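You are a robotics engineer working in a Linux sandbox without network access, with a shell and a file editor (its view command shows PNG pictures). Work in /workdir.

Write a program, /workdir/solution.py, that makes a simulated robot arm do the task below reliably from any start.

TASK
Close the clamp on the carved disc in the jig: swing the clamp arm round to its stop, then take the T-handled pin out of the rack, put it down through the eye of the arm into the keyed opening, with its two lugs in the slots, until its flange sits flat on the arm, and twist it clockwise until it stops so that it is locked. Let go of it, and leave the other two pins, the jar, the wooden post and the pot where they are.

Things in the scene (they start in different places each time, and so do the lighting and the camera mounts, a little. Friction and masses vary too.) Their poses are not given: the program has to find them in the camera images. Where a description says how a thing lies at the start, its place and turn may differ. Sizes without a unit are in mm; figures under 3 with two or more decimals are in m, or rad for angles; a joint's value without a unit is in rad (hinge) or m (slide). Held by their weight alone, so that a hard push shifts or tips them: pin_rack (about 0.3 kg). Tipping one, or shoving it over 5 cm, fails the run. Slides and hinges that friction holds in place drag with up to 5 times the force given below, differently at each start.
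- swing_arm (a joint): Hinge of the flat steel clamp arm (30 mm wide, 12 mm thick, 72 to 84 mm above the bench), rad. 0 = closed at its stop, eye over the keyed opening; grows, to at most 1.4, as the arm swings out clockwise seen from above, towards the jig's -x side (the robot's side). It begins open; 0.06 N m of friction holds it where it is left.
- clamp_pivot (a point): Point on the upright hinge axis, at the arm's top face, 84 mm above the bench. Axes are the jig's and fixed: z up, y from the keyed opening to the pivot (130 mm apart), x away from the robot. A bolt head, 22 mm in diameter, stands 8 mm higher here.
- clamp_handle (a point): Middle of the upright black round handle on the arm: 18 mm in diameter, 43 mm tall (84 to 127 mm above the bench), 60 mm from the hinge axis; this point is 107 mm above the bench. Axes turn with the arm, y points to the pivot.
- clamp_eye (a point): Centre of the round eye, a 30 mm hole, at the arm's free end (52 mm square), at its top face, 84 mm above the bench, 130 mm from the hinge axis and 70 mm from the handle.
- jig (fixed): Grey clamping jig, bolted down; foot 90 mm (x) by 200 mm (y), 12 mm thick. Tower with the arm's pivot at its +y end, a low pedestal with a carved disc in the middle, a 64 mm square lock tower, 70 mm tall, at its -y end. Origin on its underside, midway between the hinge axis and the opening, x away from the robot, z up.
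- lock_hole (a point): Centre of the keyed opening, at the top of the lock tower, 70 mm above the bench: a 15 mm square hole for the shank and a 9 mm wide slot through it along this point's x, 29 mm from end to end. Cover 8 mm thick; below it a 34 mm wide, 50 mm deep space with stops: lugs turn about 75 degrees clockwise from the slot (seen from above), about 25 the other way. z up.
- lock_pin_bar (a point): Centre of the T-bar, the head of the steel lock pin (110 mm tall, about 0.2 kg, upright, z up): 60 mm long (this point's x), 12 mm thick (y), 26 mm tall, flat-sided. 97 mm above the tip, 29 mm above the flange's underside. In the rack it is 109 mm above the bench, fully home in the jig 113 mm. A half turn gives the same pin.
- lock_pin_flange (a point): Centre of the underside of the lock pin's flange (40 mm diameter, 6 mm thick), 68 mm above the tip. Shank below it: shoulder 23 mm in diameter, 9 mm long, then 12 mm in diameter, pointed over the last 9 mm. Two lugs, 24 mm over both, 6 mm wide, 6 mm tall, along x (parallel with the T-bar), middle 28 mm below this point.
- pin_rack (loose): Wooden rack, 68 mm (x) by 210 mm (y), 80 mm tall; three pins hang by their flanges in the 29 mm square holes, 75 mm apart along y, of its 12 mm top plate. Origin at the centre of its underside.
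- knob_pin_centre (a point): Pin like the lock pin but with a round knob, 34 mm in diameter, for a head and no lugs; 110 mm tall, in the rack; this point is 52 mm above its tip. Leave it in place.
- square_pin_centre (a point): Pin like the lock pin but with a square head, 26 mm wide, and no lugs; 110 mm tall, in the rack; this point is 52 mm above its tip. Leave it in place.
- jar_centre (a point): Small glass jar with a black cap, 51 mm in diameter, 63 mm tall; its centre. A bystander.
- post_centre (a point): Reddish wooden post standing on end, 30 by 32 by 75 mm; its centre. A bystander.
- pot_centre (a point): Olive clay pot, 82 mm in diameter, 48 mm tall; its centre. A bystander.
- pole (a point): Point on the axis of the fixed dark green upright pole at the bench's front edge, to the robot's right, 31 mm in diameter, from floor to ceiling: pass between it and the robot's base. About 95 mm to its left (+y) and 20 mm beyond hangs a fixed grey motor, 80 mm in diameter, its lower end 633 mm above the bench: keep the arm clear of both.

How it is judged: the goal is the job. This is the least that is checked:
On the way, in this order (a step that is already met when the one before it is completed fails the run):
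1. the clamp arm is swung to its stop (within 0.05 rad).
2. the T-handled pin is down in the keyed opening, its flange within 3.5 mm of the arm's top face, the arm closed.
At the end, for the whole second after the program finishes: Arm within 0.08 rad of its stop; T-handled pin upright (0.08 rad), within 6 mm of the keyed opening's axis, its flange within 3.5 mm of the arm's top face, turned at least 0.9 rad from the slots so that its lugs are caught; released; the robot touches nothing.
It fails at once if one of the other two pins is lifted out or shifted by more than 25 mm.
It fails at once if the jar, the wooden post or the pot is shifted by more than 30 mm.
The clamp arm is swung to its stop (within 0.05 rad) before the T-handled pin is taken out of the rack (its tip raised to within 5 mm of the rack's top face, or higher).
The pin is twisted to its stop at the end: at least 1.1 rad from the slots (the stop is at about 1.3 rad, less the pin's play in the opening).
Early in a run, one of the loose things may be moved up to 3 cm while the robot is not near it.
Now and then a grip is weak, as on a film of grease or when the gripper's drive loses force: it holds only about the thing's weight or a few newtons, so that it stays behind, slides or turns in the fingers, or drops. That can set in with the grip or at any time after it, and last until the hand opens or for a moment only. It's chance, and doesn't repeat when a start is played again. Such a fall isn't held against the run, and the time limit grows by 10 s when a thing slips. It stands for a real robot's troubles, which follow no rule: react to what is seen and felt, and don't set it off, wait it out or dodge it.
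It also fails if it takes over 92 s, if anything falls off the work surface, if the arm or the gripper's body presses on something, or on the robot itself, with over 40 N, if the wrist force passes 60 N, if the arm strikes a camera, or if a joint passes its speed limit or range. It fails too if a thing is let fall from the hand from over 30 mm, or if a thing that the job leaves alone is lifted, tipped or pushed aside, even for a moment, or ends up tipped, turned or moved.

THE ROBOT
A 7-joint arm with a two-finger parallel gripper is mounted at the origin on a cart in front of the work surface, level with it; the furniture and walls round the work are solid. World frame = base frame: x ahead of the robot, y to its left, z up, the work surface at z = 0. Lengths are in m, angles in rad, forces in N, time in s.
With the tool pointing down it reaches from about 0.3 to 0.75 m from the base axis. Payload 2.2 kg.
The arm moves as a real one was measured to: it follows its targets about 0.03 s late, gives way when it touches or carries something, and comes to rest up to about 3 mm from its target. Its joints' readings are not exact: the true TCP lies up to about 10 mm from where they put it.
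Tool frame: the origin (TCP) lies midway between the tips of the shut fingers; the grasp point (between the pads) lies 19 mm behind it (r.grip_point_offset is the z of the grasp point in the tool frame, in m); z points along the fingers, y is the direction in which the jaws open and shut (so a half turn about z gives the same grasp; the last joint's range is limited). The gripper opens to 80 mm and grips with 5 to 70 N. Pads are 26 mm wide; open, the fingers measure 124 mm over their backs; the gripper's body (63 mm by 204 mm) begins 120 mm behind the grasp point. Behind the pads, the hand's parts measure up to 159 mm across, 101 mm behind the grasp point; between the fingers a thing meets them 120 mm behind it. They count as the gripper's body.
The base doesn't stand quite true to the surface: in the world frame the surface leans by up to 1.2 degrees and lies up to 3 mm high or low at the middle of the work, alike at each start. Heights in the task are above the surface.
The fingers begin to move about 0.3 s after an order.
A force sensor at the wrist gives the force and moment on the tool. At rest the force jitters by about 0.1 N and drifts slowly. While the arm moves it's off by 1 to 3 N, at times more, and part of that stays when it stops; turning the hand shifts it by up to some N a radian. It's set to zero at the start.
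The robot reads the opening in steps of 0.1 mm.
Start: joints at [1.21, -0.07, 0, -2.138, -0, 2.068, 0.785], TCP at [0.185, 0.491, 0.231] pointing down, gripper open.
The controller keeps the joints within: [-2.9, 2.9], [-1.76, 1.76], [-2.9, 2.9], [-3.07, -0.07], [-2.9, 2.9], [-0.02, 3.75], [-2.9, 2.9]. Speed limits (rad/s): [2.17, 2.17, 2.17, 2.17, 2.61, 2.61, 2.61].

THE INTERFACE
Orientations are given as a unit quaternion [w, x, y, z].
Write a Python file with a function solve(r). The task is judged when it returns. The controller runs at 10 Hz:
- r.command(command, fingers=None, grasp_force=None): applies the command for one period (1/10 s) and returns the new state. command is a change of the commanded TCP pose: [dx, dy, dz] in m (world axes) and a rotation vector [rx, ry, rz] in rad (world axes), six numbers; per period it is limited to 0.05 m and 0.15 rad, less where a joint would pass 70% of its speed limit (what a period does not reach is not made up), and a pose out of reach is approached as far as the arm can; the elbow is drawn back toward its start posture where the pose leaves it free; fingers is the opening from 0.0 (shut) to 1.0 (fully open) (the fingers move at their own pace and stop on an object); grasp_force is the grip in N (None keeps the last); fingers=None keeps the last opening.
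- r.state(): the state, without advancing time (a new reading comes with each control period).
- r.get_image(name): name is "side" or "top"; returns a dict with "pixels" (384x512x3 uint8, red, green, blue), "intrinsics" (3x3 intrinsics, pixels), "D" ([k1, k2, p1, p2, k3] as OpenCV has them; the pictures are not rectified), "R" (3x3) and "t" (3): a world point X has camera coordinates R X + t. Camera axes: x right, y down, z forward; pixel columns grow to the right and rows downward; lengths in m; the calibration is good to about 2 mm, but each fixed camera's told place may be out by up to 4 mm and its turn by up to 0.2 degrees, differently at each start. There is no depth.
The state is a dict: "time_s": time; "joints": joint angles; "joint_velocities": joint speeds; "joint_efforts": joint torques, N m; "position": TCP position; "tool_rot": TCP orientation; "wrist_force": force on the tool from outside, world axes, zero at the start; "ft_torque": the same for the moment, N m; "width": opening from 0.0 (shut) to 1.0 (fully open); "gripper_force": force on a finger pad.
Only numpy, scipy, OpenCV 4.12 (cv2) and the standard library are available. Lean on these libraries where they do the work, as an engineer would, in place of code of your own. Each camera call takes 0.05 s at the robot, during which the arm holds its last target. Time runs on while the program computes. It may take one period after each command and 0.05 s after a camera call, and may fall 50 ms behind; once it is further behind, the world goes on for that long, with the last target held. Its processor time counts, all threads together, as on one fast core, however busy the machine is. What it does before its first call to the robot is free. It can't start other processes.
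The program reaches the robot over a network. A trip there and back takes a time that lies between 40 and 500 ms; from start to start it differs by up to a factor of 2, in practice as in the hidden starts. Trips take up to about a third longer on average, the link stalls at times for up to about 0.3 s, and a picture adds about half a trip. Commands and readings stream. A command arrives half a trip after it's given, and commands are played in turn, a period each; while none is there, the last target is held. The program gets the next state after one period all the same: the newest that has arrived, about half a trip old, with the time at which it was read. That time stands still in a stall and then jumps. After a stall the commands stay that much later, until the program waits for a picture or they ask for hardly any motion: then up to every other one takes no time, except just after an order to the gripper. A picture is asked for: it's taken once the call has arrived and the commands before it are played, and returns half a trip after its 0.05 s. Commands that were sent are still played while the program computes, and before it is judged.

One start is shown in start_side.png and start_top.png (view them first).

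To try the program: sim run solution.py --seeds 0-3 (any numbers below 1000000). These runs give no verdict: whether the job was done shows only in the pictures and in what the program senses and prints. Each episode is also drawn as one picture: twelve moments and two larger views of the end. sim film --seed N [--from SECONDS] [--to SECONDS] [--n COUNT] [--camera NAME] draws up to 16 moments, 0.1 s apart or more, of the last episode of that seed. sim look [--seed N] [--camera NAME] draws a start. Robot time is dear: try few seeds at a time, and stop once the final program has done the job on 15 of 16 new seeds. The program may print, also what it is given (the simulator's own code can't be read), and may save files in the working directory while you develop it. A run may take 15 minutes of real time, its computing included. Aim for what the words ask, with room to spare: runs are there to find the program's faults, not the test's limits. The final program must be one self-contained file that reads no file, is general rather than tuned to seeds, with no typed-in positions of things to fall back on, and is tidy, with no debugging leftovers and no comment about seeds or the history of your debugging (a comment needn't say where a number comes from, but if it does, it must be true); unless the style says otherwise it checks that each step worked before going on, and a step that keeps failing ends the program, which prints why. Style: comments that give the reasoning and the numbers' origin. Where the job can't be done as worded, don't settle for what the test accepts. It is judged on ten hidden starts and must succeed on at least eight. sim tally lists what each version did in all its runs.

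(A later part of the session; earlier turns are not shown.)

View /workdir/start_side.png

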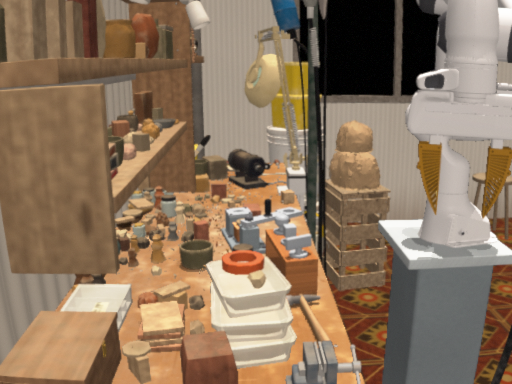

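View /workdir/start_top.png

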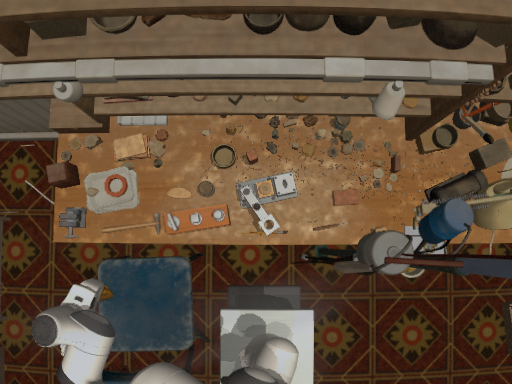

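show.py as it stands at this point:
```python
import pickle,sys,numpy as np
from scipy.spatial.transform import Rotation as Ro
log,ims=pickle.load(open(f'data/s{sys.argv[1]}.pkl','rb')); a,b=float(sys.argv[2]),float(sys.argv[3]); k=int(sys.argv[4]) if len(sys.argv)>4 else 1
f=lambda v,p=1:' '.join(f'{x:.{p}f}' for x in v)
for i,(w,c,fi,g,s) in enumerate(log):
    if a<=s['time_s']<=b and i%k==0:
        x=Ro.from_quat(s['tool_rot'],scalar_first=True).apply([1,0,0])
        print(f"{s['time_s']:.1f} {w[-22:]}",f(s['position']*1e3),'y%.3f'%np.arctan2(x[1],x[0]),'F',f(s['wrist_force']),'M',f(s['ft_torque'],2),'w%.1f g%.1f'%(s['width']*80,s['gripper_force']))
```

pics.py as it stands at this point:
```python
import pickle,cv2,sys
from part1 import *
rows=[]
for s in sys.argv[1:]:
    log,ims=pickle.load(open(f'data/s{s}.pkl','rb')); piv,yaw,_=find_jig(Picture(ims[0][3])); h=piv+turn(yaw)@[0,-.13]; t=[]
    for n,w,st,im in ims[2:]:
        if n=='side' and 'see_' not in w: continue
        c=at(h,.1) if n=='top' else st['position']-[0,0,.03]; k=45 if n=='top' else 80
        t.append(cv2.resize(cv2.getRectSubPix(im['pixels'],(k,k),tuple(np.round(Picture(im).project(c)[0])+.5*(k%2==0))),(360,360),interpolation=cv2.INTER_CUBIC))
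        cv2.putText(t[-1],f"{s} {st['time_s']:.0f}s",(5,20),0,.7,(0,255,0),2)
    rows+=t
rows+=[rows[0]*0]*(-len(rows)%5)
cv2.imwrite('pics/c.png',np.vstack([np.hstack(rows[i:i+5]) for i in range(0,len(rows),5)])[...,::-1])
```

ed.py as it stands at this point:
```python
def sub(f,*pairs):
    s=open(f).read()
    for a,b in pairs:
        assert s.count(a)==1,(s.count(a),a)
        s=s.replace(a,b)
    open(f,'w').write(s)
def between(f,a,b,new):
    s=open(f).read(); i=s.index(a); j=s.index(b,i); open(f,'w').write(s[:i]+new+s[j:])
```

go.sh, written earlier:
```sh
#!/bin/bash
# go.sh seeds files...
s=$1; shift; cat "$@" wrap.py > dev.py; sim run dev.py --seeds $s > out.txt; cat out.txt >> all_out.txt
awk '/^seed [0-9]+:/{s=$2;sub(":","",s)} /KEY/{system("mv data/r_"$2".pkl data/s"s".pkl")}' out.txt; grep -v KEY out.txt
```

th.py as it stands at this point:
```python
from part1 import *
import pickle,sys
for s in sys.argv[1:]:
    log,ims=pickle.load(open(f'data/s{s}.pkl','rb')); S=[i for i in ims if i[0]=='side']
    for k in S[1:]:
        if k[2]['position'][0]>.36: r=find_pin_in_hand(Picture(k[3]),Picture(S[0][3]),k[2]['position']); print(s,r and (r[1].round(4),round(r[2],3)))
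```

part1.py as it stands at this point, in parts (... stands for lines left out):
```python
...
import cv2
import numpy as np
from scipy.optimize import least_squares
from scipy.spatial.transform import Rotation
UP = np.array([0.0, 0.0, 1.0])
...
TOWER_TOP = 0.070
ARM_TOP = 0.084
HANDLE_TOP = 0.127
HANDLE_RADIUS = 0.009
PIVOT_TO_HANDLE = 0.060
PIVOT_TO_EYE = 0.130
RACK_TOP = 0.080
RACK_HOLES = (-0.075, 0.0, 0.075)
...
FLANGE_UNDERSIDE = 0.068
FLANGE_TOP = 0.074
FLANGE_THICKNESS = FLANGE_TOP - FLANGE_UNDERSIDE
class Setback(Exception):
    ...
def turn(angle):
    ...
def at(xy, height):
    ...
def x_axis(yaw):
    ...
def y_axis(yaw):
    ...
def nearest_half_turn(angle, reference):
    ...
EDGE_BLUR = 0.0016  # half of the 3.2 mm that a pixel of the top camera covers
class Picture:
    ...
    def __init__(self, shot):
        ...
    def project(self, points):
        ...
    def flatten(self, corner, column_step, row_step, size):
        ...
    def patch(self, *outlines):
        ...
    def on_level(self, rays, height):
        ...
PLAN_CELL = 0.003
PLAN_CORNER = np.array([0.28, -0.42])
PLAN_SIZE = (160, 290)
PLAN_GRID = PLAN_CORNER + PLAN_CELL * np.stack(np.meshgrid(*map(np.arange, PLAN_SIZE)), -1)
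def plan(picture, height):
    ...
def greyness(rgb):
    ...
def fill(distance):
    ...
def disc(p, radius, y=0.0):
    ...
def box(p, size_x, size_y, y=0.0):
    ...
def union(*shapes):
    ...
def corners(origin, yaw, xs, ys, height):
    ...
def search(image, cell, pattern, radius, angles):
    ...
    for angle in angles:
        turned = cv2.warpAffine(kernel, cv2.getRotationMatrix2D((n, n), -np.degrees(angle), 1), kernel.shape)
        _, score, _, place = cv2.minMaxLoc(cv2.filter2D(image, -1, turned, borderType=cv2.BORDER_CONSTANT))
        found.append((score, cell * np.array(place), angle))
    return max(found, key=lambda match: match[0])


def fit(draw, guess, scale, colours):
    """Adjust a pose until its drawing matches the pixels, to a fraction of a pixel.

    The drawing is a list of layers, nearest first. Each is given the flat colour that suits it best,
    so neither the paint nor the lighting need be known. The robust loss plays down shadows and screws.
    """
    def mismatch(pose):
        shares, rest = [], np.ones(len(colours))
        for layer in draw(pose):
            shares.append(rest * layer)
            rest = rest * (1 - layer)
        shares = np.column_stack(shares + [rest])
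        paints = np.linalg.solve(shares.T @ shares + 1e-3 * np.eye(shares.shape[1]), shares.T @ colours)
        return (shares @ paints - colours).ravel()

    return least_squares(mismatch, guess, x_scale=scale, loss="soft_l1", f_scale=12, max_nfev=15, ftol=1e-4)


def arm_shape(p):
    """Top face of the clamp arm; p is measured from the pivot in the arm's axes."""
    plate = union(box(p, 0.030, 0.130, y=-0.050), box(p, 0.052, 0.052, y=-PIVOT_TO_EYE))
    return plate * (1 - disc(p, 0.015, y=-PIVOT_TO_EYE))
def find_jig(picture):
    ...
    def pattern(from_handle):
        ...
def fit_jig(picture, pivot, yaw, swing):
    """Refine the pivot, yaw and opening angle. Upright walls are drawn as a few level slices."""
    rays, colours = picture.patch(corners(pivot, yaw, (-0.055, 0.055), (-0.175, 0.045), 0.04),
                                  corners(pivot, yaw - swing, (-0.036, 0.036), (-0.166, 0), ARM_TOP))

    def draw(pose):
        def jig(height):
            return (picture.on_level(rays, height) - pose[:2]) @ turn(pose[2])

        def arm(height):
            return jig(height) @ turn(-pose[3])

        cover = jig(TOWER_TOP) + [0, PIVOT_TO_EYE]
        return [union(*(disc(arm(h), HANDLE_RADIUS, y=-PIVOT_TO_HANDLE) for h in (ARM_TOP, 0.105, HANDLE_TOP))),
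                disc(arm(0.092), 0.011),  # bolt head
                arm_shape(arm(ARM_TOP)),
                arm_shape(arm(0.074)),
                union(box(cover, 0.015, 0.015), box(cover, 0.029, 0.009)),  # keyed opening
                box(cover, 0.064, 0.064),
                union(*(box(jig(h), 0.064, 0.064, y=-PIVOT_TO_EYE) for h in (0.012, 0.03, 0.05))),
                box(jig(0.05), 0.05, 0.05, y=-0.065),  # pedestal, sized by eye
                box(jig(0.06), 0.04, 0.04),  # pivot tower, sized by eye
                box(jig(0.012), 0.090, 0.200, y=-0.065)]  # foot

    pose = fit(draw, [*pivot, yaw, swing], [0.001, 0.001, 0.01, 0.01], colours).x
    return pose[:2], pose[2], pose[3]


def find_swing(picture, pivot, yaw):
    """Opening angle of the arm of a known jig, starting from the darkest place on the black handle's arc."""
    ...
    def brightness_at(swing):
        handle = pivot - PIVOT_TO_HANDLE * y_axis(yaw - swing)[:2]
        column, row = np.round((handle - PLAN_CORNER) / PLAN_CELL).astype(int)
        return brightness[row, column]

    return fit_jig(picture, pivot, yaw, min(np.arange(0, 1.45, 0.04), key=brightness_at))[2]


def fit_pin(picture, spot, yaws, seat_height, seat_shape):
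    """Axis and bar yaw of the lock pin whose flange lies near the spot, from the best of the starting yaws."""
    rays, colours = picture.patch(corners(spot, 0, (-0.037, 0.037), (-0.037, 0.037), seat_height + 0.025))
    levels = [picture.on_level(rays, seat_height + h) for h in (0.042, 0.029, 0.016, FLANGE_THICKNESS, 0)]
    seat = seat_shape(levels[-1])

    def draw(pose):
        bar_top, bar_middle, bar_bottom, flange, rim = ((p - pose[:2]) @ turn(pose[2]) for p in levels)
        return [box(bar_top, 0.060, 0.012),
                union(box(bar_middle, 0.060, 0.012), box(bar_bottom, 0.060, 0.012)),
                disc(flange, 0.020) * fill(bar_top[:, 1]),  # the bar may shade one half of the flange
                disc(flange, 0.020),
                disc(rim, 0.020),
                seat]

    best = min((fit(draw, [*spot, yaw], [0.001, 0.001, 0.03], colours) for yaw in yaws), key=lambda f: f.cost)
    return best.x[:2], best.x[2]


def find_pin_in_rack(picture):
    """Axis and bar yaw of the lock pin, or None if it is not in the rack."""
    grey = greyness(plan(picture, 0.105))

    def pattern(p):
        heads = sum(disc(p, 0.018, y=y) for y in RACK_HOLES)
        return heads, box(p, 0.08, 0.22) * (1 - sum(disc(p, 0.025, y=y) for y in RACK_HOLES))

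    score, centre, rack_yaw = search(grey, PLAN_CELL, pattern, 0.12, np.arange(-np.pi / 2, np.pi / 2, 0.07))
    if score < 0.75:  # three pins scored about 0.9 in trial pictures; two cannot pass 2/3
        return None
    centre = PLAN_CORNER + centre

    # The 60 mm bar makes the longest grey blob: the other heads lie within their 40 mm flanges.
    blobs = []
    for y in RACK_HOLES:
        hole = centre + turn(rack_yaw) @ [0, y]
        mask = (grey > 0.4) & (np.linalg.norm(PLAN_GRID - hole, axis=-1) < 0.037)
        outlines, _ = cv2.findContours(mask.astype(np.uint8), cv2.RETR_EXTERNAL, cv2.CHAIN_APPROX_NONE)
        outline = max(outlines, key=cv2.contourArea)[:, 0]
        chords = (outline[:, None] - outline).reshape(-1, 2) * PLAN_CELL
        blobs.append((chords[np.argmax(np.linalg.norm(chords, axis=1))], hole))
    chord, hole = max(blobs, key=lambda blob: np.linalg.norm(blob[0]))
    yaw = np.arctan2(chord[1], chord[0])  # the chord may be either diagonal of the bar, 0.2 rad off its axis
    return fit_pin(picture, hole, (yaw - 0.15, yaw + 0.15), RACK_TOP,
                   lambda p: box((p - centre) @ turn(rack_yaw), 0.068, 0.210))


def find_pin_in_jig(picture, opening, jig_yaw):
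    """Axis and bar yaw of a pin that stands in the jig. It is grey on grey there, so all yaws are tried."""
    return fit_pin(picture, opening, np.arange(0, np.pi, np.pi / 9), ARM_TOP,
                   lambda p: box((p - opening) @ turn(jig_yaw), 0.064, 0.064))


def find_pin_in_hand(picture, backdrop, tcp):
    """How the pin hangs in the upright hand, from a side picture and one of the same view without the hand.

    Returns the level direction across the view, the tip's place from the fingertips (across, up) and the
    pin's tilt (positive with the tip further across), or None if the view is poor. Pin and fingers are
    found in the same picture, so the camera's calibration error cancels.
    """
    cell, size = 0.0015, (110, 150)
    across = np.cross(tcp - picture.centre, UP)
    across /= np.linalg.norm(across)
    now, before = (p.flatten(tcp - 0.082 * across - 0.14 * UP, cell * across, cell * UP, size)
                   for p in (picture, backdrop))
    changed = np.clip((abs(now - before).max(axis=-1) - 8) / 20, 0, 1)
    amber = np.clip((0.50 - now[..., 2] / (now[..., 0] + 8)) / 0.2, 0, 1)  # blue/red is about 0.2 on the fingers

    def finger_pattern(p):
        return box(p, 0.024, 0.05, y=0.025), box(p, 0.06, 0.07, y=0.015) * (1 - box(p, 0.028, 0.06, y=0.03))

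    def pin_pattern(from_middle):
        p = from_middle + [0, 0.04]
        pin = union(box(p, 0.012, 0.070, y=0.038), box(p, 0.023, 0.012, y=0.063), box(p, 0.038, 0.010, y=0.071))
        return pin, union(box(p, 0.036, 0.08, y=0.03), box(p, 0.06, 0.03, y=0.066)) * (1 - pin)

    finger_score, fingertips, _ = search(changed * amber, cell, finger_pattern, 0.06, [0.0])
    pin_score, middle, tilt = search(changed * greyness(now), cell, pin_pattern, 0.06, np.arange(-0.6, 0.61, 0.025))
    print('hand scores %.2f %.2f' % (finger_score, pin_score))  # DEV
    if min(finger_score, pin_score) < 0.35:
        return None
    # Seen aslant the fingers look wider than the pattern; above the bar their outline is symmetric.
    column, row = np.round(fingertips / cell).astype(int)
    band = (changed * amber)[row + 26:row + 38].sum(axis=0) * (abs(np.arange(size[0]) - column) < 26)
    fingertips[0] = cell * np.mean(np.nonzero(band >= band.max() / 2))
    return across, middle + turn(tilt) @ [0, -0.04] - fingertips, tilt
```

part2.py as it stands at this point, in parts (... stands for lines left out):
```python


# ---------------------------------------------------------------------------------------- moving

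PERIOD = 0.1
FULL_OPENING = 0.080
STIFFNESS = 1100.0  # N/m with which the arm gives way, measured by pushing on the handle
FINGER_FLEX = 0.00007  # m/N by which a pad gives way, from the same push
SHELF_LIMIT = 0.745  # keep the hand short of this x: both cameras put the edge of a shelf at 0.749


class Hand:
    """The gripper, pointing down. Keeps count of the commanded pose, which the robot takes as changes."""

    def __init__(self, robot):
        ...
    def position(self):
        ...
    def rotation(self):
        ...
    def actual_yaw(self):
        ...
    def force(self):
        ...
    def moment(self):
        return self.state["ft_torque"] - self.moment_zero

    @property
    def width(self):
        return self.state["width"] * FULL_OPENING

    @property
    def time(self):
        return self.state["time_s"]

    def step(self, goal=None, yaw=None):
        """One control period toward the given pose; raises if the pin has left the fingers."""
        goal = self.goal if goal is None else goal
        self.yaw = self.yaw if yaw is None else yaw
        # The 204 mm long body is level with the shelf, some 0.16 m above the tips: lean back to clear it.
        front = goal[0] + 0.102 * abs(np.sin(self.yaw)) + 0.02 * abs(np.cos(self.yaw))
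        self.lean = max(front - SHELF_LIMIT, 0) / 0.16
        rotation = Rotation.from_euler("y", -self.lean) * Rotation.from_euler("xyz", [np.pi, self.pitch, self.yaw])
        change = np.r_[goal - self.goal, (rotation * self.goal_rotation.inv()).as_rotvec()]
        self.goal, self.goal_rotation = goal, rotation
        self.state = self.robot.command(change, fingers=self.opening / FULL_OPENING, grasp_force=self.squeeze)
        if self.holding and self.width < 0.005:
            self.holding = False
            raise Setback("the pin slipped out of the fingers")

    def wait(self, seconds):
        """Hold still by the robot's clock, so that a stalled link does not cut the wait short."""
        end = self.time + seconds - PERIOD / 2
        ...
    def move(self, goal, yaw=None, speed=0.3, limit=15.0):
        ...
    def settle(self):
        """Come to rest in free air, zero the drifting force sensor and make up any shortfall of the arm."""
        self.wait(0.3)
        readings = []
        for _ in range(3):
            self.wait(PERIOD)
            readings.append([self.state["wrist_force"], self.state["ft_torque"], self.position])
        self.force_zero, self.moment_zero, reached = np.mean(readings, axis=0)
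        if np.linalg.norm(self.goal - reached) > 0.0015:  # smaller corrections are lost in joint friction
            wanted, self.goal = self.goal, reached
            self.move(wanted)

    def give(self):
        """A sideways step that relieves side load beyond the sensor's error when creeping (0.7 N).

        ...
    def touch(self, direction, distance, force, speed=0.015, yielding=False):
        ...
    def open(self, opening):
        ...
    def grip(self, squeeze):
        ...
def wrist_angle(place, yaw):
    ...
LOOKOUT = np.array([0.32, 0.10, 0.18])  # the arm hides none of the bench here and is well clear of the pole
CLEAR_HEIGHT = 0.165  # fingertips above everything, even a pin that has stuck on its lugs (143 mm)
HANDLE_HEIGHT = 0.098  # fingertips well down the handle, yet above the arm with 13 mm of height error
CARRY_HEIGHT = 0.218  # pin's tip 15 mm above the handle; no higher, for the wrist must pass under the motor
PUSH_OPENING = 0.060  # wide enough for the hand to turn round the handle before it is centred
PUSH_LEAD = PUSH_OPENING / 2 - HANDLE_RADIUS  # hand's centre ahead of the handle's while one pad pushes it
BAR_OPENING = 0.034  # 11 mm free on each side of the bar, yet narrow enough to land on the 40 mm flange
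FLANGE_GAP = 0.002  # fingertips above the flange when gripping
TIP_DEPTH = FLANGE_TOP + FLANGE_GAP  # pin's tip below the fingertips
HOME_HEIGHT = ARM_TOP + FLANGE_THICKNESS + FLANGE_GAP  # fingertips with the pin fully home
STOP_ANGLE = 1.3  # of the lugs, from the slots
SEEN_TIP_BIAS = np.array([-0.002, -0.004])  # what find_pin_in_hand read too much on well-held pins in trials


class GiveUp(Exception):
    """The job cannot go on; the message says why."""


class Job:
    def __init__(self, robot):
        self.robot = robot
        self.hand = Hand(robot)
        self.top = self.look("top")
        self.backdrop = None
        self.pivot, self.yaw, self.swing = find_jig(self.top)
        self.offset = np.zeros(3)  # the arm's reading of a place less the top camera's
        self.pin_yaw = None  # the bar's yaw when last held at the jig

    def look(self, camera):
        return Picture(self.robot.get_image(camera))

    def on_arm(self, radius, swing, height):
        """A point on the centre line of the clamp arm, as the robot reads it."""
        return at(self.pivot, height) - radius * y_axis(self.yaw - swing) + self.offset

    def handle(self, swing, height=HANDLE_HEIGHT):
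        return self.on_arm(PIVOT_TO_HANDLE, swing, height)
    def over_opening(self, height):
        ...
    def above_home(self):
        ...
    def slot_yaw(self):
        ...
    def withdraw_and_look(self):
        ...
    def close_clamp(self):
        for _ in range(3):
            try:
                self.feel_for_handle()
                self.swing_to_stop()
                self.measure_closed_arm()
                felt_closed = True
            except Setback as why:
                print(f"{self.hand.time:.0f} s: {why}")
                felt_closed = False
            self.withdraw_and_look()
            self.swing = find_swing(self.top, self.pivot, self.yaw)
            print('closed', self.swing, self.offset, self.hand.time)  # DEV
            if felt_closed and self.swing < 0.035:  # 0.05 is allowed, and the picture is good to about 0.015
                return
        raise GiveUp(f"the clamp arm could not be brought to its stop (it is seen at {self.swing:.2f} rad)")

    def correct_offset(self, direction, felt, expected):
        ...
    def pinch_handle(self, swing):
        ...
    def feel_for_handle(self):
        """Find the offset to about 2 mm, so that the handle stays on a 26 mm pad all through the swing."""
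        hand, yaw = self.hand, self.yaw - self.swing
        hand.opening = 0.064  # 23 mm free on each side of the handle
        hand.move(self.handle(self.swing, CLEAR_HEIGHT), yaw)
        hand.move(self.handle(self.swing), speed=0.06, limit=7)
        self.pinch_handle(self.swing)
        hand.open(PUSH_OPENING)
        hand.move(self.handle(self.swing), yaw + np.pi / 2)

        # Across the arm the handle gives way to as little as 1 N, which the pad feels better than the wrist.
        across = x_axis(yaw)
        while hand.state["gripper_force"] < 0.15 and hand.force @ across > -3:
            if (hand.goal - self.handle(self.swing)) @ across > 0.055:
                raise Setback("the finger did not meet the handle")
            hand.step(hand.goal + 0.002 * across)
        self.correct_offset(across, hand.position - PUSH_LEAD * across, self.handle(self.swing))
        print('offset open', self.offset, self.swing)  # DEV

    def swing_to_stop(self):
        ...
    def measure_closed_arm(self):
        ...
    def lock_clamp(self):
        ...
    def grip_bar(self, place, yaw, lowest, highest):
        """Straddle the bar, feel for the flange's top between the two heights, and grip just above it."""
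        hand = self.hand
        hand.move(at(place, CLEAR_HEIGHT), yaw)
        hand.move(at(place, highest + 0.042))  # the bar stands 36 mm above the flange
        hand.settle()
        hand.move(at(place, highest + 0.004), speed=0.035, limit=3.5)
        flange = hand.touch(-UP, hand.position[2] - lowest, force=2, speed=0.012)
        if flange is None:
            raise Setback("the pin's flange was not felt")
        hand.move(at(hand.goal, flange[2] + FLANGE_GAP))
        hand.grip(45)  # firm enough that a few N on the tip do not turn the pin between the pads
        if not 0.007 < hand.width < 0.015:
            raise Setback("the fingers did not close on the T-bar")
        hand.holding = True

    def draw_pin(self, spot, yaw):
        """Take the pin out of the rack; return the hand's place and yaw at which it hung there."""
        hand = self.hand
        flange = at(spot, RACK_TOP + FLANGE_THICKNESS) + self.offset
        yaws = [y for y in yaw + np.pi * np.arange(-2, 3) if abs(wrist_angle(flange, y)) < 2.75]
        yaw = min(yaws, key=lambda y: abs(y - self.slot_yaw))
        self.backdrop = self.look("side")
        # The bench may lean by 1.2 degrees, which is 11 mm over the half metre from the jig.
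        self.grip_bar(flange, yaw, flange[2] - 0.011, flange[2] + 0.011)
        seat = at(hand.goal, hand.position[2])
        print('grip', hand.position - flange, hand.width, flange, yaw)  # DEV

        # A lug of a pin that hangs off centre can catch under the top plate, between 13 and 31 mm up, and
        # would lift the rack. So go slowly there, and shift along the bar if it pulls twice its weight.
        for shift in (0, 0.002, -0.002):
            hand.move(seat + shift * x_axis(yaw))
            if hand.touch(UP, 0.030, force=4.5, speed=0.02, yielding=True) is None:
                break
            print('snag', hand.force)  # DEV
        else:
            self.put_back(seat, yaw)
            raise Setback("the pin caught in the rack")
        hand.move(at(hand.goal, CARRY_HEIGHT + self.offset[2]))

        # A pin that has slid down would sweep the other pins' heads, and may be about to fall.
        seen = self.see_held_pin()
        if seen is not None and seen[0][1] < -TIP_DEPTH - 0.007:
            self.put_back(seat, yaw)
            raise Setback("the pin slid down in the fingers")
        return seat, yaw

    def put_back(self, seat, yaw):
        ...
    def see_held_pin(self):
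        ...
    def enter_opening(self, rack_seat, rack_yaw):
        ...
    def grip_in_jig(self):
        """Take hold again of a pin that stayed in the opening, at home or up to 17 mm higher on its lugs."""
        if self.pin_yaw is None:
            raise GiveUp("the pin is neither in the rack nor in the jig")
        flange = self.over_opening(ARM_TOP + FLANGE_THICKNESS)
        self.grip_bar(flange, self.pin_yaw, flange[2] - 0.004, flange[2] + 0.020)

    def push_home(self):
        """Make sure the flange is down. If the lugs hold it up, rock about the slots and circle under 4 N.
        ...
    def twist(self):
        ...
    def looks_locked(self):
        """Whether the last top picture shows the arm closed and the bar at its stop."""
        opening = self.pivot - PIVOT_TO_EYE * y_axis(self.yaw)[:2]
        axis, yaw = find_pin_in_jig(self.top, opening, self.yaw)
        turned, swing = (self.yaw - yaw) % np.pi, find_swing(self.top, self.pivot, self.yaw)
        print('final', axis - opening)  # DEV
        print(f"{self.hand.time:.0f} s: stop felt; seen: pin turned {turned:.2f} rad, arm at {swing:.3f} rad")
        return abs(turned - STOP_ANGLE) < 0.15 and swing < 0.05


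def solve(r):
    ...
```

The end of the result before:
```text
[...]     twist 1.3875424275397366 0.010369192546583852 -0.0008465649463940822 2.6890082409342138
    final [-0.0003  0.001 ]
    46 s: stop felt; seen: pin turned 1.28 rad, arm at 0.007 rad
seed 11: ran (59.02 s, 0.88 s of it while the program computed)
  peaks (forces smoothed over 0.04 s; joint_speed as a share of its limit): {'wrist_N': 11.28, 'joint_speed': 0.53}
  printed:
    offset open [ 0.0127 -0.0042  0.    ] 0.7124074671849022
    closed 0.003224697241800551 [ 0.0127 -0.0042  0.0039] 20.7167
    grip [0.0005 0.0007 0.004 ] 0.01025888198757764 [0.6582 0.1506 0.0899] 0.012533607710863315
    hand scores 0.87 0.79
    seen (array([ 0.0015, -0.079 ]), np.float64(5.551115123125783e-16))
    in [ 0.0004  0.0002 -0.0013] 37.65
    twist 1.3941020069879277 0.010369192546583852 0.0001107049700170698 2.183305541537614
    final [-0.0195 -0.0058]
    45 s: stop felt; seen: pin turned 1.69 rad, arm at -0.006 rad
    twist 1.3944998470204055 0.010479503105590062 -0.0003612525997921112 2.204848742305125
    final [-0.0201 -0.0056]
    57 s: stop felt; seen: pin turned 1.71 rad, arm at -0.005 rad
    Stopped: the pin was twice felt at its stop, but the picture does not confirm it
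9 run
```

```bash
cd /workdir; python3 show.py 7 28.5 32.6 2;echo; python3 show.py 7 42 45.5 2; echo;python3 show.py 8 34.6 38 2;  python3 pics.py 5 7 8 11 46; sim tally | tail -2
```

View /workdir/pics/c.png

```text
28.5 raw_pin/grip_bar/touch 564.6 -154.2 89.1 y-0.034 F -1.0 0.0 2.6 M 0.08 0.27 -0.01 w34.0 g1.3
28.7 draw_pin/grip_bar/move 564.7 -154.2 89.1 y-0.034 F -1.2 0.3 2.2 M 0.11 0.32 -0.02 w34.0 g1.2
28.9 draw_pin/grip_bar/grip 565.2 -154.4 90.0 y-0.034 F -0.1 -0.4 0.1 M 0.04 0.01 -0.00 w34.0 g0.0
29.1 draw_pin/grip_bar/grip 565.5 -154.5 90.5 y-0.034 F -0.2 -0.2 0.0 M 0.04 0.01 0.00 w34.0 g0.0
29.3 draw_pin/grip_bar/grip 565.5 -154.4 90.5 y-0.034 F -0.2 -0.3 -0.1 M 0.04 0.03 -0.00 w27.1 g0.0
29.5 draw_pin/grip_bar/grip 565.1 -156.1 90.6 y-0.034 F 0.1 -0.8 -1.7 M -0.10 -0.03 0.00 w10.3 g45.0
29.7 draw_pin/grip_bar/grip 565.0 -155.8 90.5 y-0.034 F -0.5 -1.8 0.2 M -0.41 0.10 0.01 w11.7 g6.6
29.9 draw_pin/grip_bar/grip 565.0 -155.8 90.5 y-0.034 F -0.5 -1.3 0.1 M -0.30 0.07 0.01 w11.7 g5.2
30.1 k_clamp/draw_pin/touch 565.0 -155.8 90.5 y-0.034 F -0.4 -1.3 0.2 M -0.28 0.06 0.01 w11.7 g5.2
30.3 k_clamp/draw_pin/touch 565.3 -155.9 92.4 y-0.034 F -0.2 -1.1 -0.9 M -0.24 0.03 0.00 w11.7 g5.2
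30.5 k_clamp/draw_pin/touch 565.3 -155.9 97.4 y-0.034 F -0.0 -1.1 -0.5 M -0.25 0.02 0.00 w11.6 g5.2
30.7 k_clamp/draw_pin/touch 565.4 -155.9 101.0 y-0.034 F -0.3 -1.0 -0.5 M -0.23 0.01 0.01 w11.6 g5.1
30.9 k_clamp/draw_pin/touch 565.3 -155.9 105.1 y-0.034 F 0.2 -1.2 -0.6 M -0.24 0.02 0.01 w11.5 g5.2
31.1 k_clamp/draw_pin/touch 565.3 -155.9 109.0 y-0.034 F -0.0 -1.2 -0.5 M -0.19 0.01 0.01 w11.4 g5.2
31.3 k_clamp/draw_pin/touch 565.3 -155.9 113.1 y-0.034 F -0.1 -1.1 -0.5 M -0.17 0.01 -0.00 w11.3 g5.2
31.5 k_clamp/draw_pin/touch 565.4 -155.8 117.1 y-0.034 F 0.1 -1.0 -0.8 M -0.16 0.01 -0.00 w10.9 g5.2
31.7 k_clamp/draw_pin/touch 565.4 -155.8 121.1 y-0.034 F -0.1 -0.9 -0.7 M -0.15 0.02 0.01 w10.0 g5.2
31.9 ck_clamp/draw_pin/move 565.7 -155.8 125.9 y-0.034 F 0.2 0.1 -0.2 M 0.12 -0.03 -0.01 w3.2 g0.0
32.1 withdraw_and_look/open 565.6 -155.1 138.4 y-0.034 F 0.1 -0.4 1.8 M 0.03 -0.01 0.00 w0.4 g0.0
32.3 withdraw_and_look/open 564.2 -154.9 135.8 y-0.034 F -0.3 -0.1 -0.4 M 0.04 0.03 -0.00 w0.6 g0.0
32.5 withdraw_and_look/open 564.6 -155.0 136.0 y-0.034 F -0.2 -0.2 -0.3 M 0.03 0.01 0.00 w16.9 g0.0

42.0 draw_pin/grip_bar/grip 564.8 -153.6 90.1 y-0.030 F -0.2 -2.3 -0.6 M -0.45 -0.06 -0.02 w9.7 g45.0
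42.2 draw_pin/grip_bar/grip 564.9 -153.3 90.1 y-0.029 F -0.1 -1.7 -0.5 M -0.41 0.06 0.01 w11.3 g13.1
42.4 draw_pin/grip_bar/grip 564.9 -153.3 90.1 y-0.029 F -0.2 -1.5 -0.7 M -0.31 0.01 0.00 w11.4 g12.7
42.6 k_clamp/draw_pin/touch 564.9 -153.3 90.0 y-0.029 F -0.2 -1.3 -0.9 M -0.29 0.00 0.00 w11.4 g12.7
42.8 k_clamp/draw_pin/touch 565.0 -153.4 91.5 y-0.030 F -0.3 -1.2 -1.6 M -0.22 0.05 0.01 w11.3 g12.7
43.0 k_clamp/draw_pin/touch 565.0 -153.5 96.7 y-0.030 F -0.3 -1.2 -1.2 M -0.24 0.00 0.00 w11.1 g12.7
43.2 k_clamp/draw_pin/touch 565.1 -153.5 100.1 y-0.030 F -0.1 -0.8 -1.4 M -0.19 0.04 0.01 w11.0 g12.6
43.4 k_clamp/draw_pin/touch 565.1 -153.5 103.1 y-0.030 F -0.2 -1.0 -1.5 M -0.21 0.02 0.00 w10.9 g12.7
43.6 k_clamp/draw_pin/touch 565.0 -153.4 105.3 y-0.030 F -0.2 -1.2 -1.1 M -0.21 -0.02 -0.00 w10.8 g12.7
43.8 k_clamp/draw_pin/touch 565.1 -153.4 106.8 y-0.030 F -0.2 -0.9 -1.7 M -0.17 0.03 0.00 w10.7 g12.7
44.0 k_clamp/draw_pin/touch 565.0 -153.3 112.0 y-0.029 F -0.2 -0.9 -1.6 M -0.15 0.01 0.01 w10.4 g12.7
44.2 k_clamp/draw_pin/touch 565.1 -153.3 115.4 y-0.029 F -0.2 -1.0 -1.7 M -0.14 0.02 0.00 w9.8 g12.7
44.4 k_clamp/draw_pin/touch 565.1 -153.2 119.7 y-0.029 F -0.2 -0.5 -1.1 M -0.09 0.01 -0.00 w9.2 g12.7
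44.6 ck_clamp/draw_pin/move 565.1 -153.2 123.6 y-0.029 F -0.7 -1.3 1.6 M -0.43 0.16 -0.03 w6.3 g12.1
44.8 withdraw_and_look/open 564.8 -153.2 128.6 y-0.028 F -0.1 -0.0 -0.2 M 0.06 0.04 0.00 w0.4 g0.0
45.0 withdraw_and_look/open 565.6 -153.3 134.0 y-0.028 F -0.5 -0.3 -1.3 M 0.04 0.02 -0.01 w0.4 g0.0
45.2 withdraw_and_look/open 564.8 -153.1 143.4 y-0.028 F 0.2 -0.7 0.5 M 0.01 -0.04 -0.00 w0.4 g0.0
45.4 withdraw_and_look/open 564.3 -153.0 140.8 y-0.028 F 0.1 -0.3 0.1 M 0.03 -0.02 -0.00 w4.5 g0.0

34.8 mp/enter_opening/touch 607.3 193.8 136.6 y0.279 F -0.1 0.5 -2.1 M 0.05 -0.01 -0.01 w10.3 g31.1
35.0 mp/enter_opening/touch 607.3 193.8 132.2 y0.279 F -0.3 0.5 -2.2 M 0.05 -0.01 -0.00 w10.3 g31.1
35.2 mp/enter_opening/touch 607.3 193.8 128.0 y0.279 F -0.4 0.5 -2.0 M 0.05 -0.00 -0.01 w10.3 g31.1
35.4 mp/enter_opening/touch 607.3 193.8 123.6 y0.279 F -0.1 0.6 -1.9 M 0.05 0.00 -0.01 w10.3 g31.1
35.6 mp/enter_opening/touch 607.3 193.8 119.1 y0.279 F -0.0 0.4 -2.1 M 0.05 -0.01 -0.00 w10.3 g31.1
35.8 mp/enter_opening/touch 607.3 193.9 114.8 y0.279 F 0.1 0.4 -1.9 M 0.05 -0.00 -0.01 w10.3 g31.1
36.0 mp/enter_opening/touch 607.2 193.8 110.4 y0.279 F -0.1 0.3 -2.0 M 0.04 0.02 -0.00 w10.3 g31.1
36.2 mp/enter_opening/touch 607.2 193.8 106.0 y0.279 F -0.2 0.3 -2.0 M 0.04 0.01 -0.01 w10.3 g31.1
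36.4 mp/enter_opening/touch 607.2 193.8 101.6 y0.279 F -0.1 0.2 -2.2 M 0.04 -0.01 -0.01 w10.3 g31.1
36.6 mp/enter_opening/touch 607.3 193.8 97.2 y0.279 F -0.4 0.3 -1.7 M 0.04 0.03 0.00 w10.3 g31.1
36.8 mp/enter_opening/touch 607.5 193.8 96.2 y0.279 F -0.7 -0.0 3.4 M -0.03 0.22 0.00 w10.3 g31.3
37.0 mp/enter_opening/touch 608.0 194.0 94.8 y0.279 F -1.6 -0.3 9.2 M -0.10 0.48 0.01 w10.5 g31.4
37.2 lock_clamp/twist/move 608.2 194.2 96.8 y0.279 F 0.0 0.5 -1.9 M 0.05 0.01 -0.01 w10.4 g31.0
37.4 lock_clamp/twist/wait 608.3 194.2 98.7 y0.279 F -0.2 0.4 -1.9 M 0.04 -0.01 -0.00 w10.4 g31.1
37.6 lock_clamp/twist 608.2 194.1 98.8 y0.279 F -0.2 0.6 -2.0 M 0.05 -0.03 0.03 w10.4 g31.1
37.8 lock_clamp/twist 608.3 193.6 98.8 y0.167 F -0.5 0.1 -2.5 M 0.02 -0.00 0.00 w10.4 g31.1
38.0 lock_clamp/twist 608.1 194.3 98.8 y0.047 F 0.2 1.1 -2.0 M 0.09 -0.00 0.00 w10.4 g31.1
version 5, dev.py: 9 runs, on seeds 4-11,16; peak wrist force 16 N, highest fall 0 mm, largest shift of a thing to be left alone 6 mm
The program as it stands hasn't run.
```

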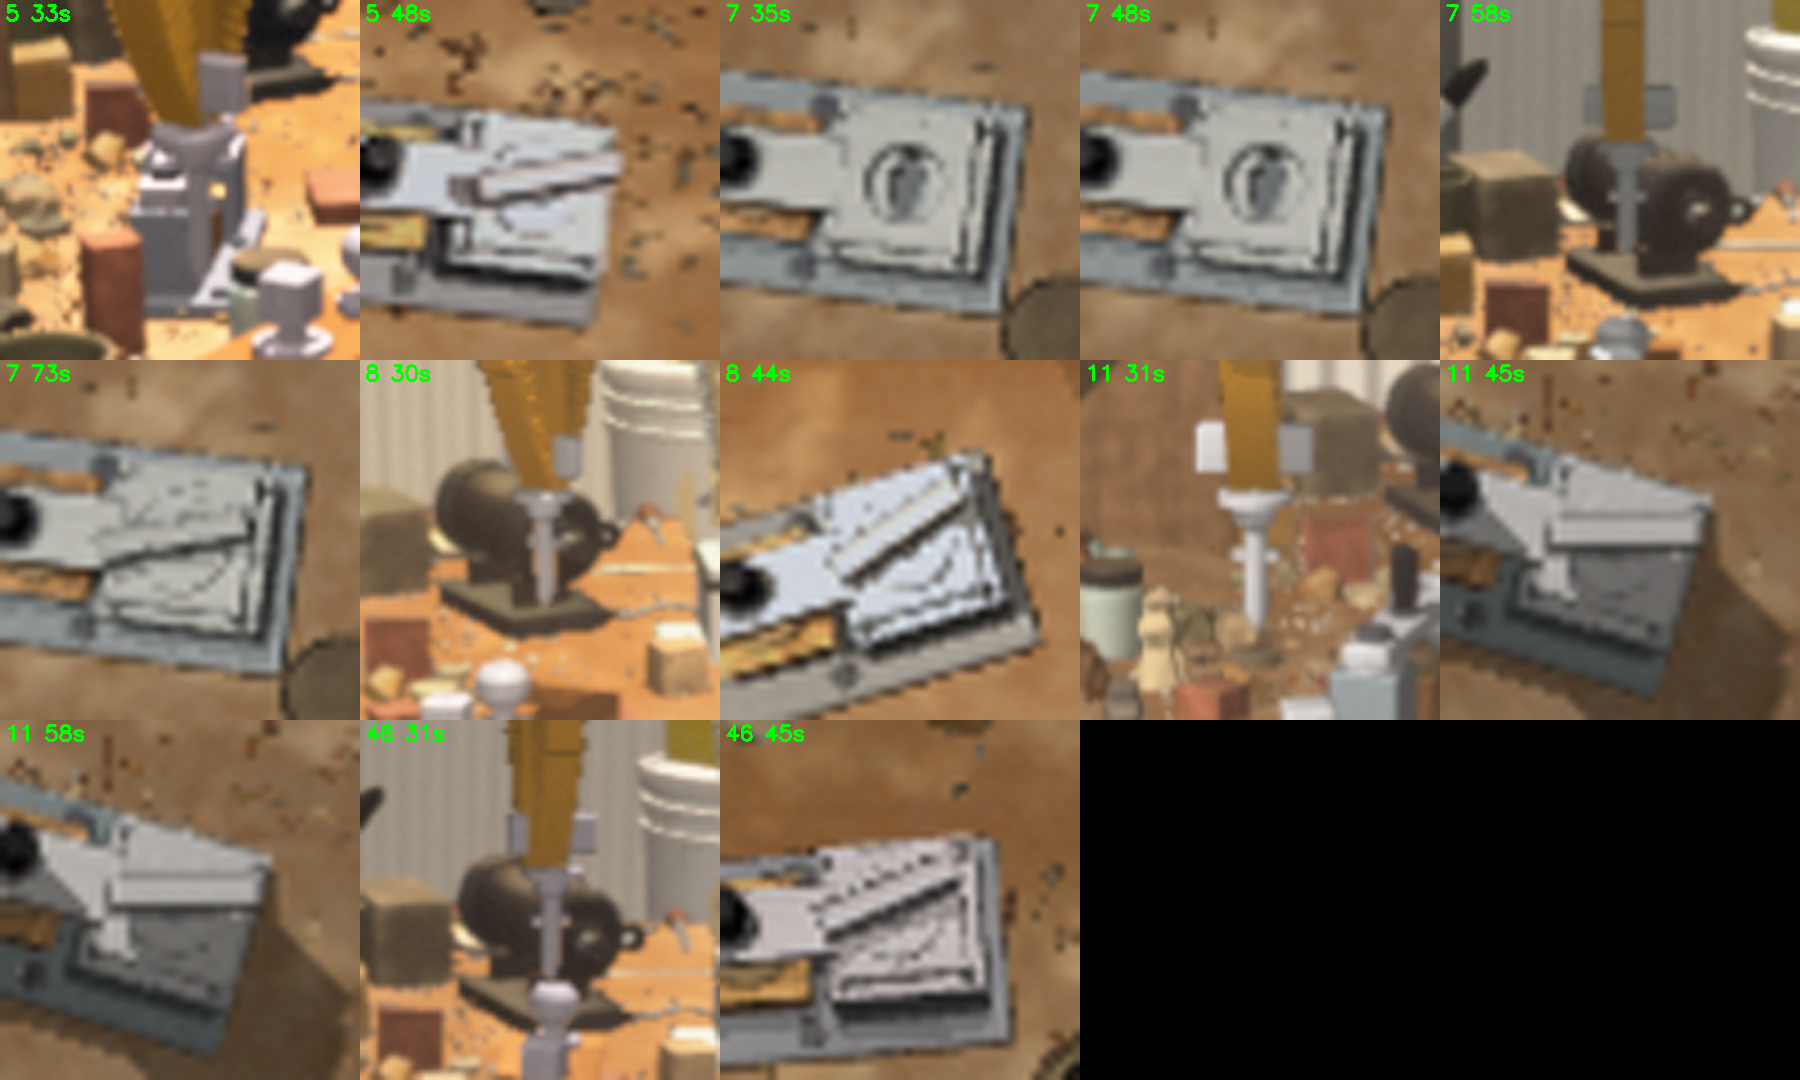

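```bash
cd /workdir; cat > weak.py <<'E'
import pickle,glob,sys,numpy as np
for f in ([f'data/s{s}.pkl' for s in sys.argv[1:]] or sorted(glob.glob('data/s*.pkl'))):
    log,ims=pickle.load(open(f,'rb')); t0=None; ev=[]
    for w,c,fi,g,s in log+[('',0,1,0,log[-1][4])]:
        if fi==0 and t0 is None and s['gripper_force']>3 and s['width']<.23: t0=s['time_s'];w0=w
        if fi==0 and t0 and s['time_s']>t0+.15 and s['gripper_force']<.9*g: ev.append((s['time_s'],s['gripper_force'],w,g))
        if fi>0 and t0:
            if ev: print(f,w0[-25:],'grip %.1f weak +%.1f..+%.1f of %.1f'%(t0,ev[0][0]-t0,ev[-1][0]-t0,s['time_s']-t0),np.round([e[1] for e in ev[:14:2]],1),ev[-1][3],ev[0][2][-28:])
            t0=None;ev=[]
E
python3 weak.py
python3 - <<'E'
import re,pickle
from part1 import *
txt=open('all_out.txt').read(); D={}
for m in re.finditer(r'seed (\d+): ran.*?KEY',txt,re.S):
    o=re.search(r'(?:offset closed|closed [-\d.e]+) \[(.*?)\]',m[0]); D[int(m[1])]=np.array(o[1].split(),float)
A=[];b=[];R=[]
for s,o in D.items():
    log,ims=pickle.load(open(f'data/s{s}.pkl','rb')); piv,yaw,_=find_jig(Picture(ims[0][3])); h=piv+turn(yaw)@[0,-.06]; az=np.arctan2(h[1],h[0])
    R.append([az,*o*1e3,*(o[:2]@turn(az)*1e3)])
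R=np.array(sorted(R));np.set_printoptions(precision=2,suppress=True);print(R,R.mean(0),R.std(0))
E
```

```text
data/s7.pkl mp/draw_pin/grip_bar/grip grip 29.5 weak +0.2..+2.4 of 2.5 [6.6 5.2 5.2 5.2 5.2 5.1 5.2] 45 clamp/draw_pin/grip_bar/grip
data/s7.pkl mp/draw_pin/grip_bar/grip grip 42.0 weak +0.2..+2.7 of 2.8 [13.1 12.7 12.7 12.7 12.7 12.6 12.7] 45 clamp/draw_pin/grip_bar/grip
data/s8.pkl mp/draw_pin/grip_bar/grip grip 26.3 weak +0.2..+14.8 of 14.9 [34.  31.1 31.1 31.1 31.1 31.1 31.1] 45 clamp/draw_pin/grip_bar/grip
[[ -0.35   7.2   -2.     2.2    7.45   0.55]
 [ -0.22   7.5   -5.8    3.6    8.6   -3.98]
 [ -0.22   1.1   -6.3    3.4    2.46  -5.9 ]
 [ -0.2    9.   -10.     2.8   10.77  -8.06]
 [ -0.17   3.    -5.8    2.8    3.96  -5.19]
 [ -0.13  12.7   -4.2    3.9   13.12  -2.58]
 [ -0.02   6.9    0.5    3.5    6.89   0.67]
 [  0.32   7.4    1.7    7.     7.56  -0.68]
 [  0.37  11.9   -2.1    6.3   10.31  -6.31]
 [  0.38  11.    -2.     5.4    9.48  -5.93]
 [  0.42   8.4   -0.2    6.5    7.58  -3.64]
 [  0.43   7.    -3.3    5.7    5.    -5.91]
 [  0.43   4.3   -1.5    5.9    3.29  -3.15]
 [  0.44   5.9   -1.8    5.7    4.59  -4.12]
 [  0.45   6.8    0.3    6.3    6.26  -2.68]] [ 0.13  7.34 -2.83  4.73  7.15 -3.79] [0.3  3.02 3.01 1.55 2.9  2.47]
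```

```bash
cd /workdir; python3 - <<'E'
from ed import *
between('part1.py',"def fit_pin(","    rays, colours = picture.patch(corners(spot",'''def pin_drawing(picture, spot, seat_height, seat_shape):
    """For `fit`: the drawing, by x, y and yaw, of a lock pin seated near the spot, and the pixels there."""
''')
sub('part1.py',("""    best = min((fit(draw, [*spot, yaw], [0.001, 0.001, 0.03], colours) for yaw in yaws), key=lambda f: f.cost)
    return best.x[:2], best.x[2]
""","    return draw, colours\n"),
("def fit(draw, guess, scale, colours):","def fit(draw, colours, guesses, scale):"),
("Adjust a pose until its drawing matches the pixels, to a fraction of a pixel.","The pose whose drawing best matches the pixels, to a fraction of a pixel, starting from each guess."),
("""    return least_squares(mismatch, guess, x_scale=scale, loss="soft_l1", f_scale=12, max_nfev=15, ftol=1e-4)
""","""    fits = [least_squares(mismatch, guess, x_scale=scale, loss="soft_l1", f_scale=12, max_nfev=15, ftol=1e-4)
            for guess in guesses]
    return min(fits, key=lambda result: result.cost).x
"""),
("fit(draw, [*pivot, yaw, swing], [0.001, 0.001, 0.01, 0.01], colours).x","fit(draw, colours, [[*pivot, yaw, swing]], [0.001, 0.001, 0.01, 0.01])"))
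between('part1.py',"    return fit_pin(picture, hole","def find_pin_in_hand",'''    draw, colours = pin_drawing(picture, hole, RACK_TOP, lambda p: box((p - centre) @ turn(rack_yaw), 0.068, 0.21))
    pose = fit(draw, colours, [[*hole, yaw - 0.15], [*hole, yaw + 0.15]], [0.001, 0.001, 0.03])
    return pose[:2], pose[2]


def find_twist(picture, pivot, yaw):
    """Clockwise turn from the slots of a pin that is home in the jig.

    It is grey on grey there and a shadow can pass for the bar, so the axis is held on the known opening.
    """
    opening = pivot - PIVOT_TO_EYE * y_axis(yaw)[:2]
    draw, colours = pin_drawing(picture, opening, ARM_TOP, lambda p: box((p - opening) @ turn(yaw), 0.064, 0.064))
    guesses = np.arange(0.1, np.pi, 0.2)[:, None]
    return fit(lambda twist: draw(np.r_[opening, yaw - twist]), colours, guesses, [0.03])[0] % np.pi


''')
sub('part2.py',
("""        opening = self.pivot - PIVOT_TO_EYE * y_axis(self.yaw)[:2]
        axis, yaw = find_pin_in_jig(self.top, opening, self.yaw)
        turned, swing = (self.yaw - yaw) % np.pi, find_swing(self.top, self.pivot, self.yaw)
        print('final', axis - opening)  # DEV
""","""        turned, swing = find_twist(self.top, self.pivot, self.yaw), find_swing(self.top, self.pivot, self.yaw)
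"""),
("SEEN_TIP_BIAS = np.array([-0.002, -0.004])  # what find_pin_in_hand read too much on well-held pins in trials\n",
"""SEEN_TIP_BIAS = np.array([0.001, -0.003])  # mean error of find_pin_in_hand on well-held pins in trials

# Mean offset felt at the handle in 15 trial starts (outward, leftward). It is put down to the arm's
# joint readings, so it turns with the arm's bearing: that makes up to 6 mm between jig and rack.
ARM_BIAS = np.array([0.0072, -0.0038])
"""),
("# the arm's reading of a place less the top camera's","# the arm's reading of a place less the top camera's, beyond ARM_BIAS"),
("""    def on_arm(self""","""    def aim(self, seen):
        \"\"\"The arm's reading for a point that the top camera has placed.\"\"\"
        return seen + at(turn(np.arctan2(seen[1], seen[0])) @ ARM_BIAS, 0) + self.offset

    def on_arm(self"""),
("return at(self.pivot, height) - radius * y_axis(self.yaw - swing) + self.offset","return self.aim(at(self.pivot, height) - radius * y_axis(self.yaw - swing))"),
("at(spot, RACK_TOP + FLANGE_THICKNESS) + self.offset","self.aim(at(spot, RACK_TOP + FLANGE_THICKNESS))"),
("""    @property
    def time(self)""","""    @property
    def grip_is_weak(self):
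        \"\"\"In a sound grip the pads feel the full ordered force.\"\"\"
        return self.state["gripper_force"] < 0.8 * PIN_SQUEEZE

    @property
    def time(self)"""),
("FULL_OPENING = 0.080\n","FULL_OPENING = 0.080\nFULL_SQUEEZE = 70.0\nPIN_SQUEEZE = 45.0  # firm enough that a few N on the tip do not turn the pin between the pads\n"),
("""            raise Setback("the pin slipped out of the fingers")
""","""            raise Setback("the pin slipped out of the fingers")
        if self.holding and self.grip_is_weak and self.squeeze < FULL_SQUEEZE:
            print(f"{self.time:.0f} s: the grip has weakened, squeezing harder")
            self.squeeze = FULL_SQUEEZE
"""),
("""        hand.grip(45)  # firm enough that a few N on the tip do not turn the pin between the pads
        if not 0.007 < hand.width < 0.015:
            raise Setback("the fingers did not close on the T-bar")
        hand.holding = True
""","""        for _ in range(3):
            hand.grip(PIN_SQUEEZE)
            if not 0.007 < hand.width < 0.015:
                raise Setback("the fingers did not close on the T-bar")
            if not hand.grip_is_weak:
                hand.holding = True
                return
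            print(f"{hand.time:.0f} s: the grip feels weak, taking hold again")
            hand.open(BAR_OPENING)
        raise Setback("the grip on the T-bar stayed weak")
"""),
("""            raise Setback("the pin caught in the rack")
""","""            raise Setback("the pin caught in the rack")
        if hand.grip_is_weak:
            self.put_back(seat, yaw)
            raise Setback("the grip is too weak to carry the pin")
"""),
("""        if seen is not None and seen[0][1] < -TIP_DEPTH - 0.007:
            self.put_back(seat, yaw)
            raise Setback("the pin slid down in the fingers")""","""        if hand.grip_is_weak or (seen is not None and seen[0][1] < -TIP_DEPTH - 0.007):
            self.put_back(seat, yaw)
            raise Setback("the pin is not held securely")"""),
("""        flange = self.over_opening(ARM_TOP + FLANGE_THICKNESS)
        self.grip_bar(flange, self.pin_yaw, flange[2] - 0.004, flange[2] + 0.020)
""","""        flange = self.over_opening(ARM_TOP + FLANGE_THICKNESS)
        yaw, self.pin_yaw = self.pin_yaw, None  # if it cannot be felt there, it is not there
        self.grip_bar(flange, yaw, flange[2] - 0.004, flange[2] + 0.020)
        self.pin_yaw = yaw
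"""),
('"the pin is neither in the rack nor in the jig"','"the pin is neither in the rack nor in the jig, and a fallen pin cannot be stood up again"'))
E
python3 - <<'E'
import pickle,glob,time
from part1 import *
for f in sorted(glob.glob('data/s*.pkl')):
    log,ims=pickle.load(open(f,'rb')); piv,yaw,_=find_jig(Picture(ims[0][3])); t=time.process_time(); print(f[5:-4],'%.2f'%find_twist(Picture(ims[-1][3]),piv,yaw),end='; ')
E
cat > inj.py <<'E'

# test faults, chosen by the jig's position
_gb,_eo,_sh=Job.grip_bar,Job.enter_opening,Job.see_held_pin
ST={'n':0}
def gb(self,place,yaw,lo,hi):
    global FLANGE_GAP
    ST['n']+=1
    if ST['n']==1 and MODE=='tilt': self.hand.pitch=0.18; FLANGE_GAP=0.008
    if ST['n']==1 and MODE in('slid','slidlate'): FLANGE_GAP=0.013
    _gb(self,place,yaw,lo,hi); FLANGE_GAP=0.002
def sh(self):
    if MODE in('tilt','slidlate') and not ST.get('l'): ST['l']=1; return None
    return _sh(self)
def eo(self,*a):
    if MODE=='tilt':
        for p in (.12,.06,0): self.hand.pitch=p; self.hand.step()
    if MODE=='slid':
        y=self.slot_yaw; old=Job.slot_yaw; Job.slot_yaw=y+0.3; _eo(self,*a); Job.slot_yaw=old; return
    _eo(self,*a)
def inject(w,s,c,f,g):
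    if MODE=='drop' and 'enter_opening/settle' in w and ST['n']==1: ST['d']=ST.get('d',0)+1
    if MODE=='drop' and 0<ST.get('d',0)<=3: f=.25
    return c,f,g
Job.grip_bar,Job.enter_opening,Job.see_held_pin=gb,eo,sh
E
s=12; for m in tilt slid slidlate drop; do echo "MODE='$m'" > mode.py; echo "== $m"; ./go.sh $s part1.py part2.py mode.py inj.py | grep -v -e drawn -e "offset open"; s=$((s+1)); done; sim tally | tail -5
```

```text
s0 1.30; s1 1.27; s10 1.28; s11 1.28; s16 1.28; s2 1.29; s3 1.29; s4 1.29; s41 1.29; s46 1.25; s5 1.28; s6 1.28; s7 1.27; s8 1.29; s9 1.27; == tilt
seed 12: ran (66.65 s, 0.62 s of it while the program computed)
  peaks (forces smoothed over 0.04 s; joint_speed as a share of its limit): {'wrist_N': 10.96, 'joint_speed': 0.7}
  printed:
    closed 0.008409272208663077 [-0.0005 -0.0021  0.0037] 21.2917
    grip [0.0001 0.0005 0.0112] 0.009817639751552795 [0.5771 0.3018 0.0897] -0.41901842355381147
    in [0.0001 0.     0.072 ] 35.2583
    35 s: the pin's tip missed the opening
    hand scores 0.91 0.71
    seen (array([-0.0145, -0.0829]), np.float64(-0.1749999999999996))
    in [-0.0003  0.0005  0.0056] 41.8167
    47 s: the hand stopped 6 mm short of the pin's home
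    twist 1.3895891842991341 0.01025888198757764 -0.00021094711149412249 2.2566237230169177
    65 s: stop felt; seen: pin turned 1.26 rad, arm at 0.010 rad
1 run
== slid
seed 13: ran (66.54 s, 0.68 s of it while the program computed)
  peaks (forces smoothed over 0.04 s; joint_speed as a share of its limit): {'wrist_N': 11.97, 'joint_speed': 0.59}
  printed:
    closed 0.00683561080464344 [-0.0023  0.0002  0.0036] 21.5083
    grip [0.0002 0.0007 0.015 ] 0.009707329192546585 [0.6484 0.081  0.0896] -0.6744659432542468
    hand scores 0.70 0.77
    seen (array([ 0.003, -0.088]), np.float64(5.551115123125783e-16))
    36 s: the pin is not held securely
    grip [0.0005 0.0009 0.0033] 0.01025888198757764 [0.6494 0.0822 0.0896] -0.669401132952165
    hand scores 0.77 0.78
    seen (array([ 0.0023, -0.079 ]), np.float64(5.551115123125783e-16))
    in [-0.0004  0.001   0.0153] 54.8667
    twist 1.3922553810723208 0.010369192546583852 -1.0509413336995399e-05 1.992429032352729
    65 s: stop felt; seen: pin turned 1.28 rad, arm at 0.009 rad
1 run
== slidlate
seed 14: ran (62.83 s, 0.57 s of it while the program computed)
  peaks (forces smoothed over 0.04 s; joint_speed as a share of its limit): {'wrist_N': 11.37, 'joint_speed': 0.52}
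  printed:
    closed 0.0007432936788760809 [ 0.0014 -0.0043  0.0035] 20.825
    grip [0.0001 0.0003 0.0141] 0.009707329192546585 [0.4504 0.2238 0.0895] 0.38611956509814416
    in [0.     0.0002 0.0109] 37.3583
    43 s: the hand stopped 11 mm short of the pin's home
    twist 1.3707608338487633 0.01025888198757764 9.412583457839296e-05 1.626969234929588
    61 s: stop felt; seen: pin turned 1.28 rad, arm at 0.002 rad
1 run
== drop
seed 15: ran (54.45 s, 0.53 s of it while the program computed)
  peaks (forces smoothed over 0.04 s; joint_speed as a share of its limit): {'wrist_N': 11.76, 'joint_speed': 0.6}
  printed:
    closed 0.003919336691029525 [ 0.0011 -0.004   0.0061] 20.6
    grip [ 0.0012  0.0012 -0.001 ] 0.010148571428571429 [0.5151 0.0191 0.0921] 2.9635831990298382
    30 s: the grip has weakened, squeezing harder
    hand scores 0.92 0.76
    seen (array([ 0.0023, -0.0805]), np.float64(5.551115123125783e-16))
    36 s: the pin slipped out of the fingers
    twist 1.390180620417129 0.009707329192546585 -0.001328224572063455 -0.3244518239263867
    53 s: stop felt; seen: pin turned 1.28 rad, arm at 0.005 rad
1 run
version 6, dev.py: 1 runs, on seeds 12; peak wrist force 11 N, highest fall 0 mm, largest shift of a thing to be left alone 0 mm
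version 7, dev.py: 1 runs, on seeds 13; peak wrist force 12 N, highest fall 0 mm, largest shift of a thing to be left alone 0 mm
version 8, dev.py: 1 runs, on seeds 14; peak wrist force 11 N, highest fall 0 mm, largest shift of a thing to be left alone 0 mm
version 9, dev.py: 1 runs, on seeds 15; peak wrist force 12 N, highest fall 43 mm, largest shift of a thing to be left alone 0 mm
The program as it stands hasn't run.
```

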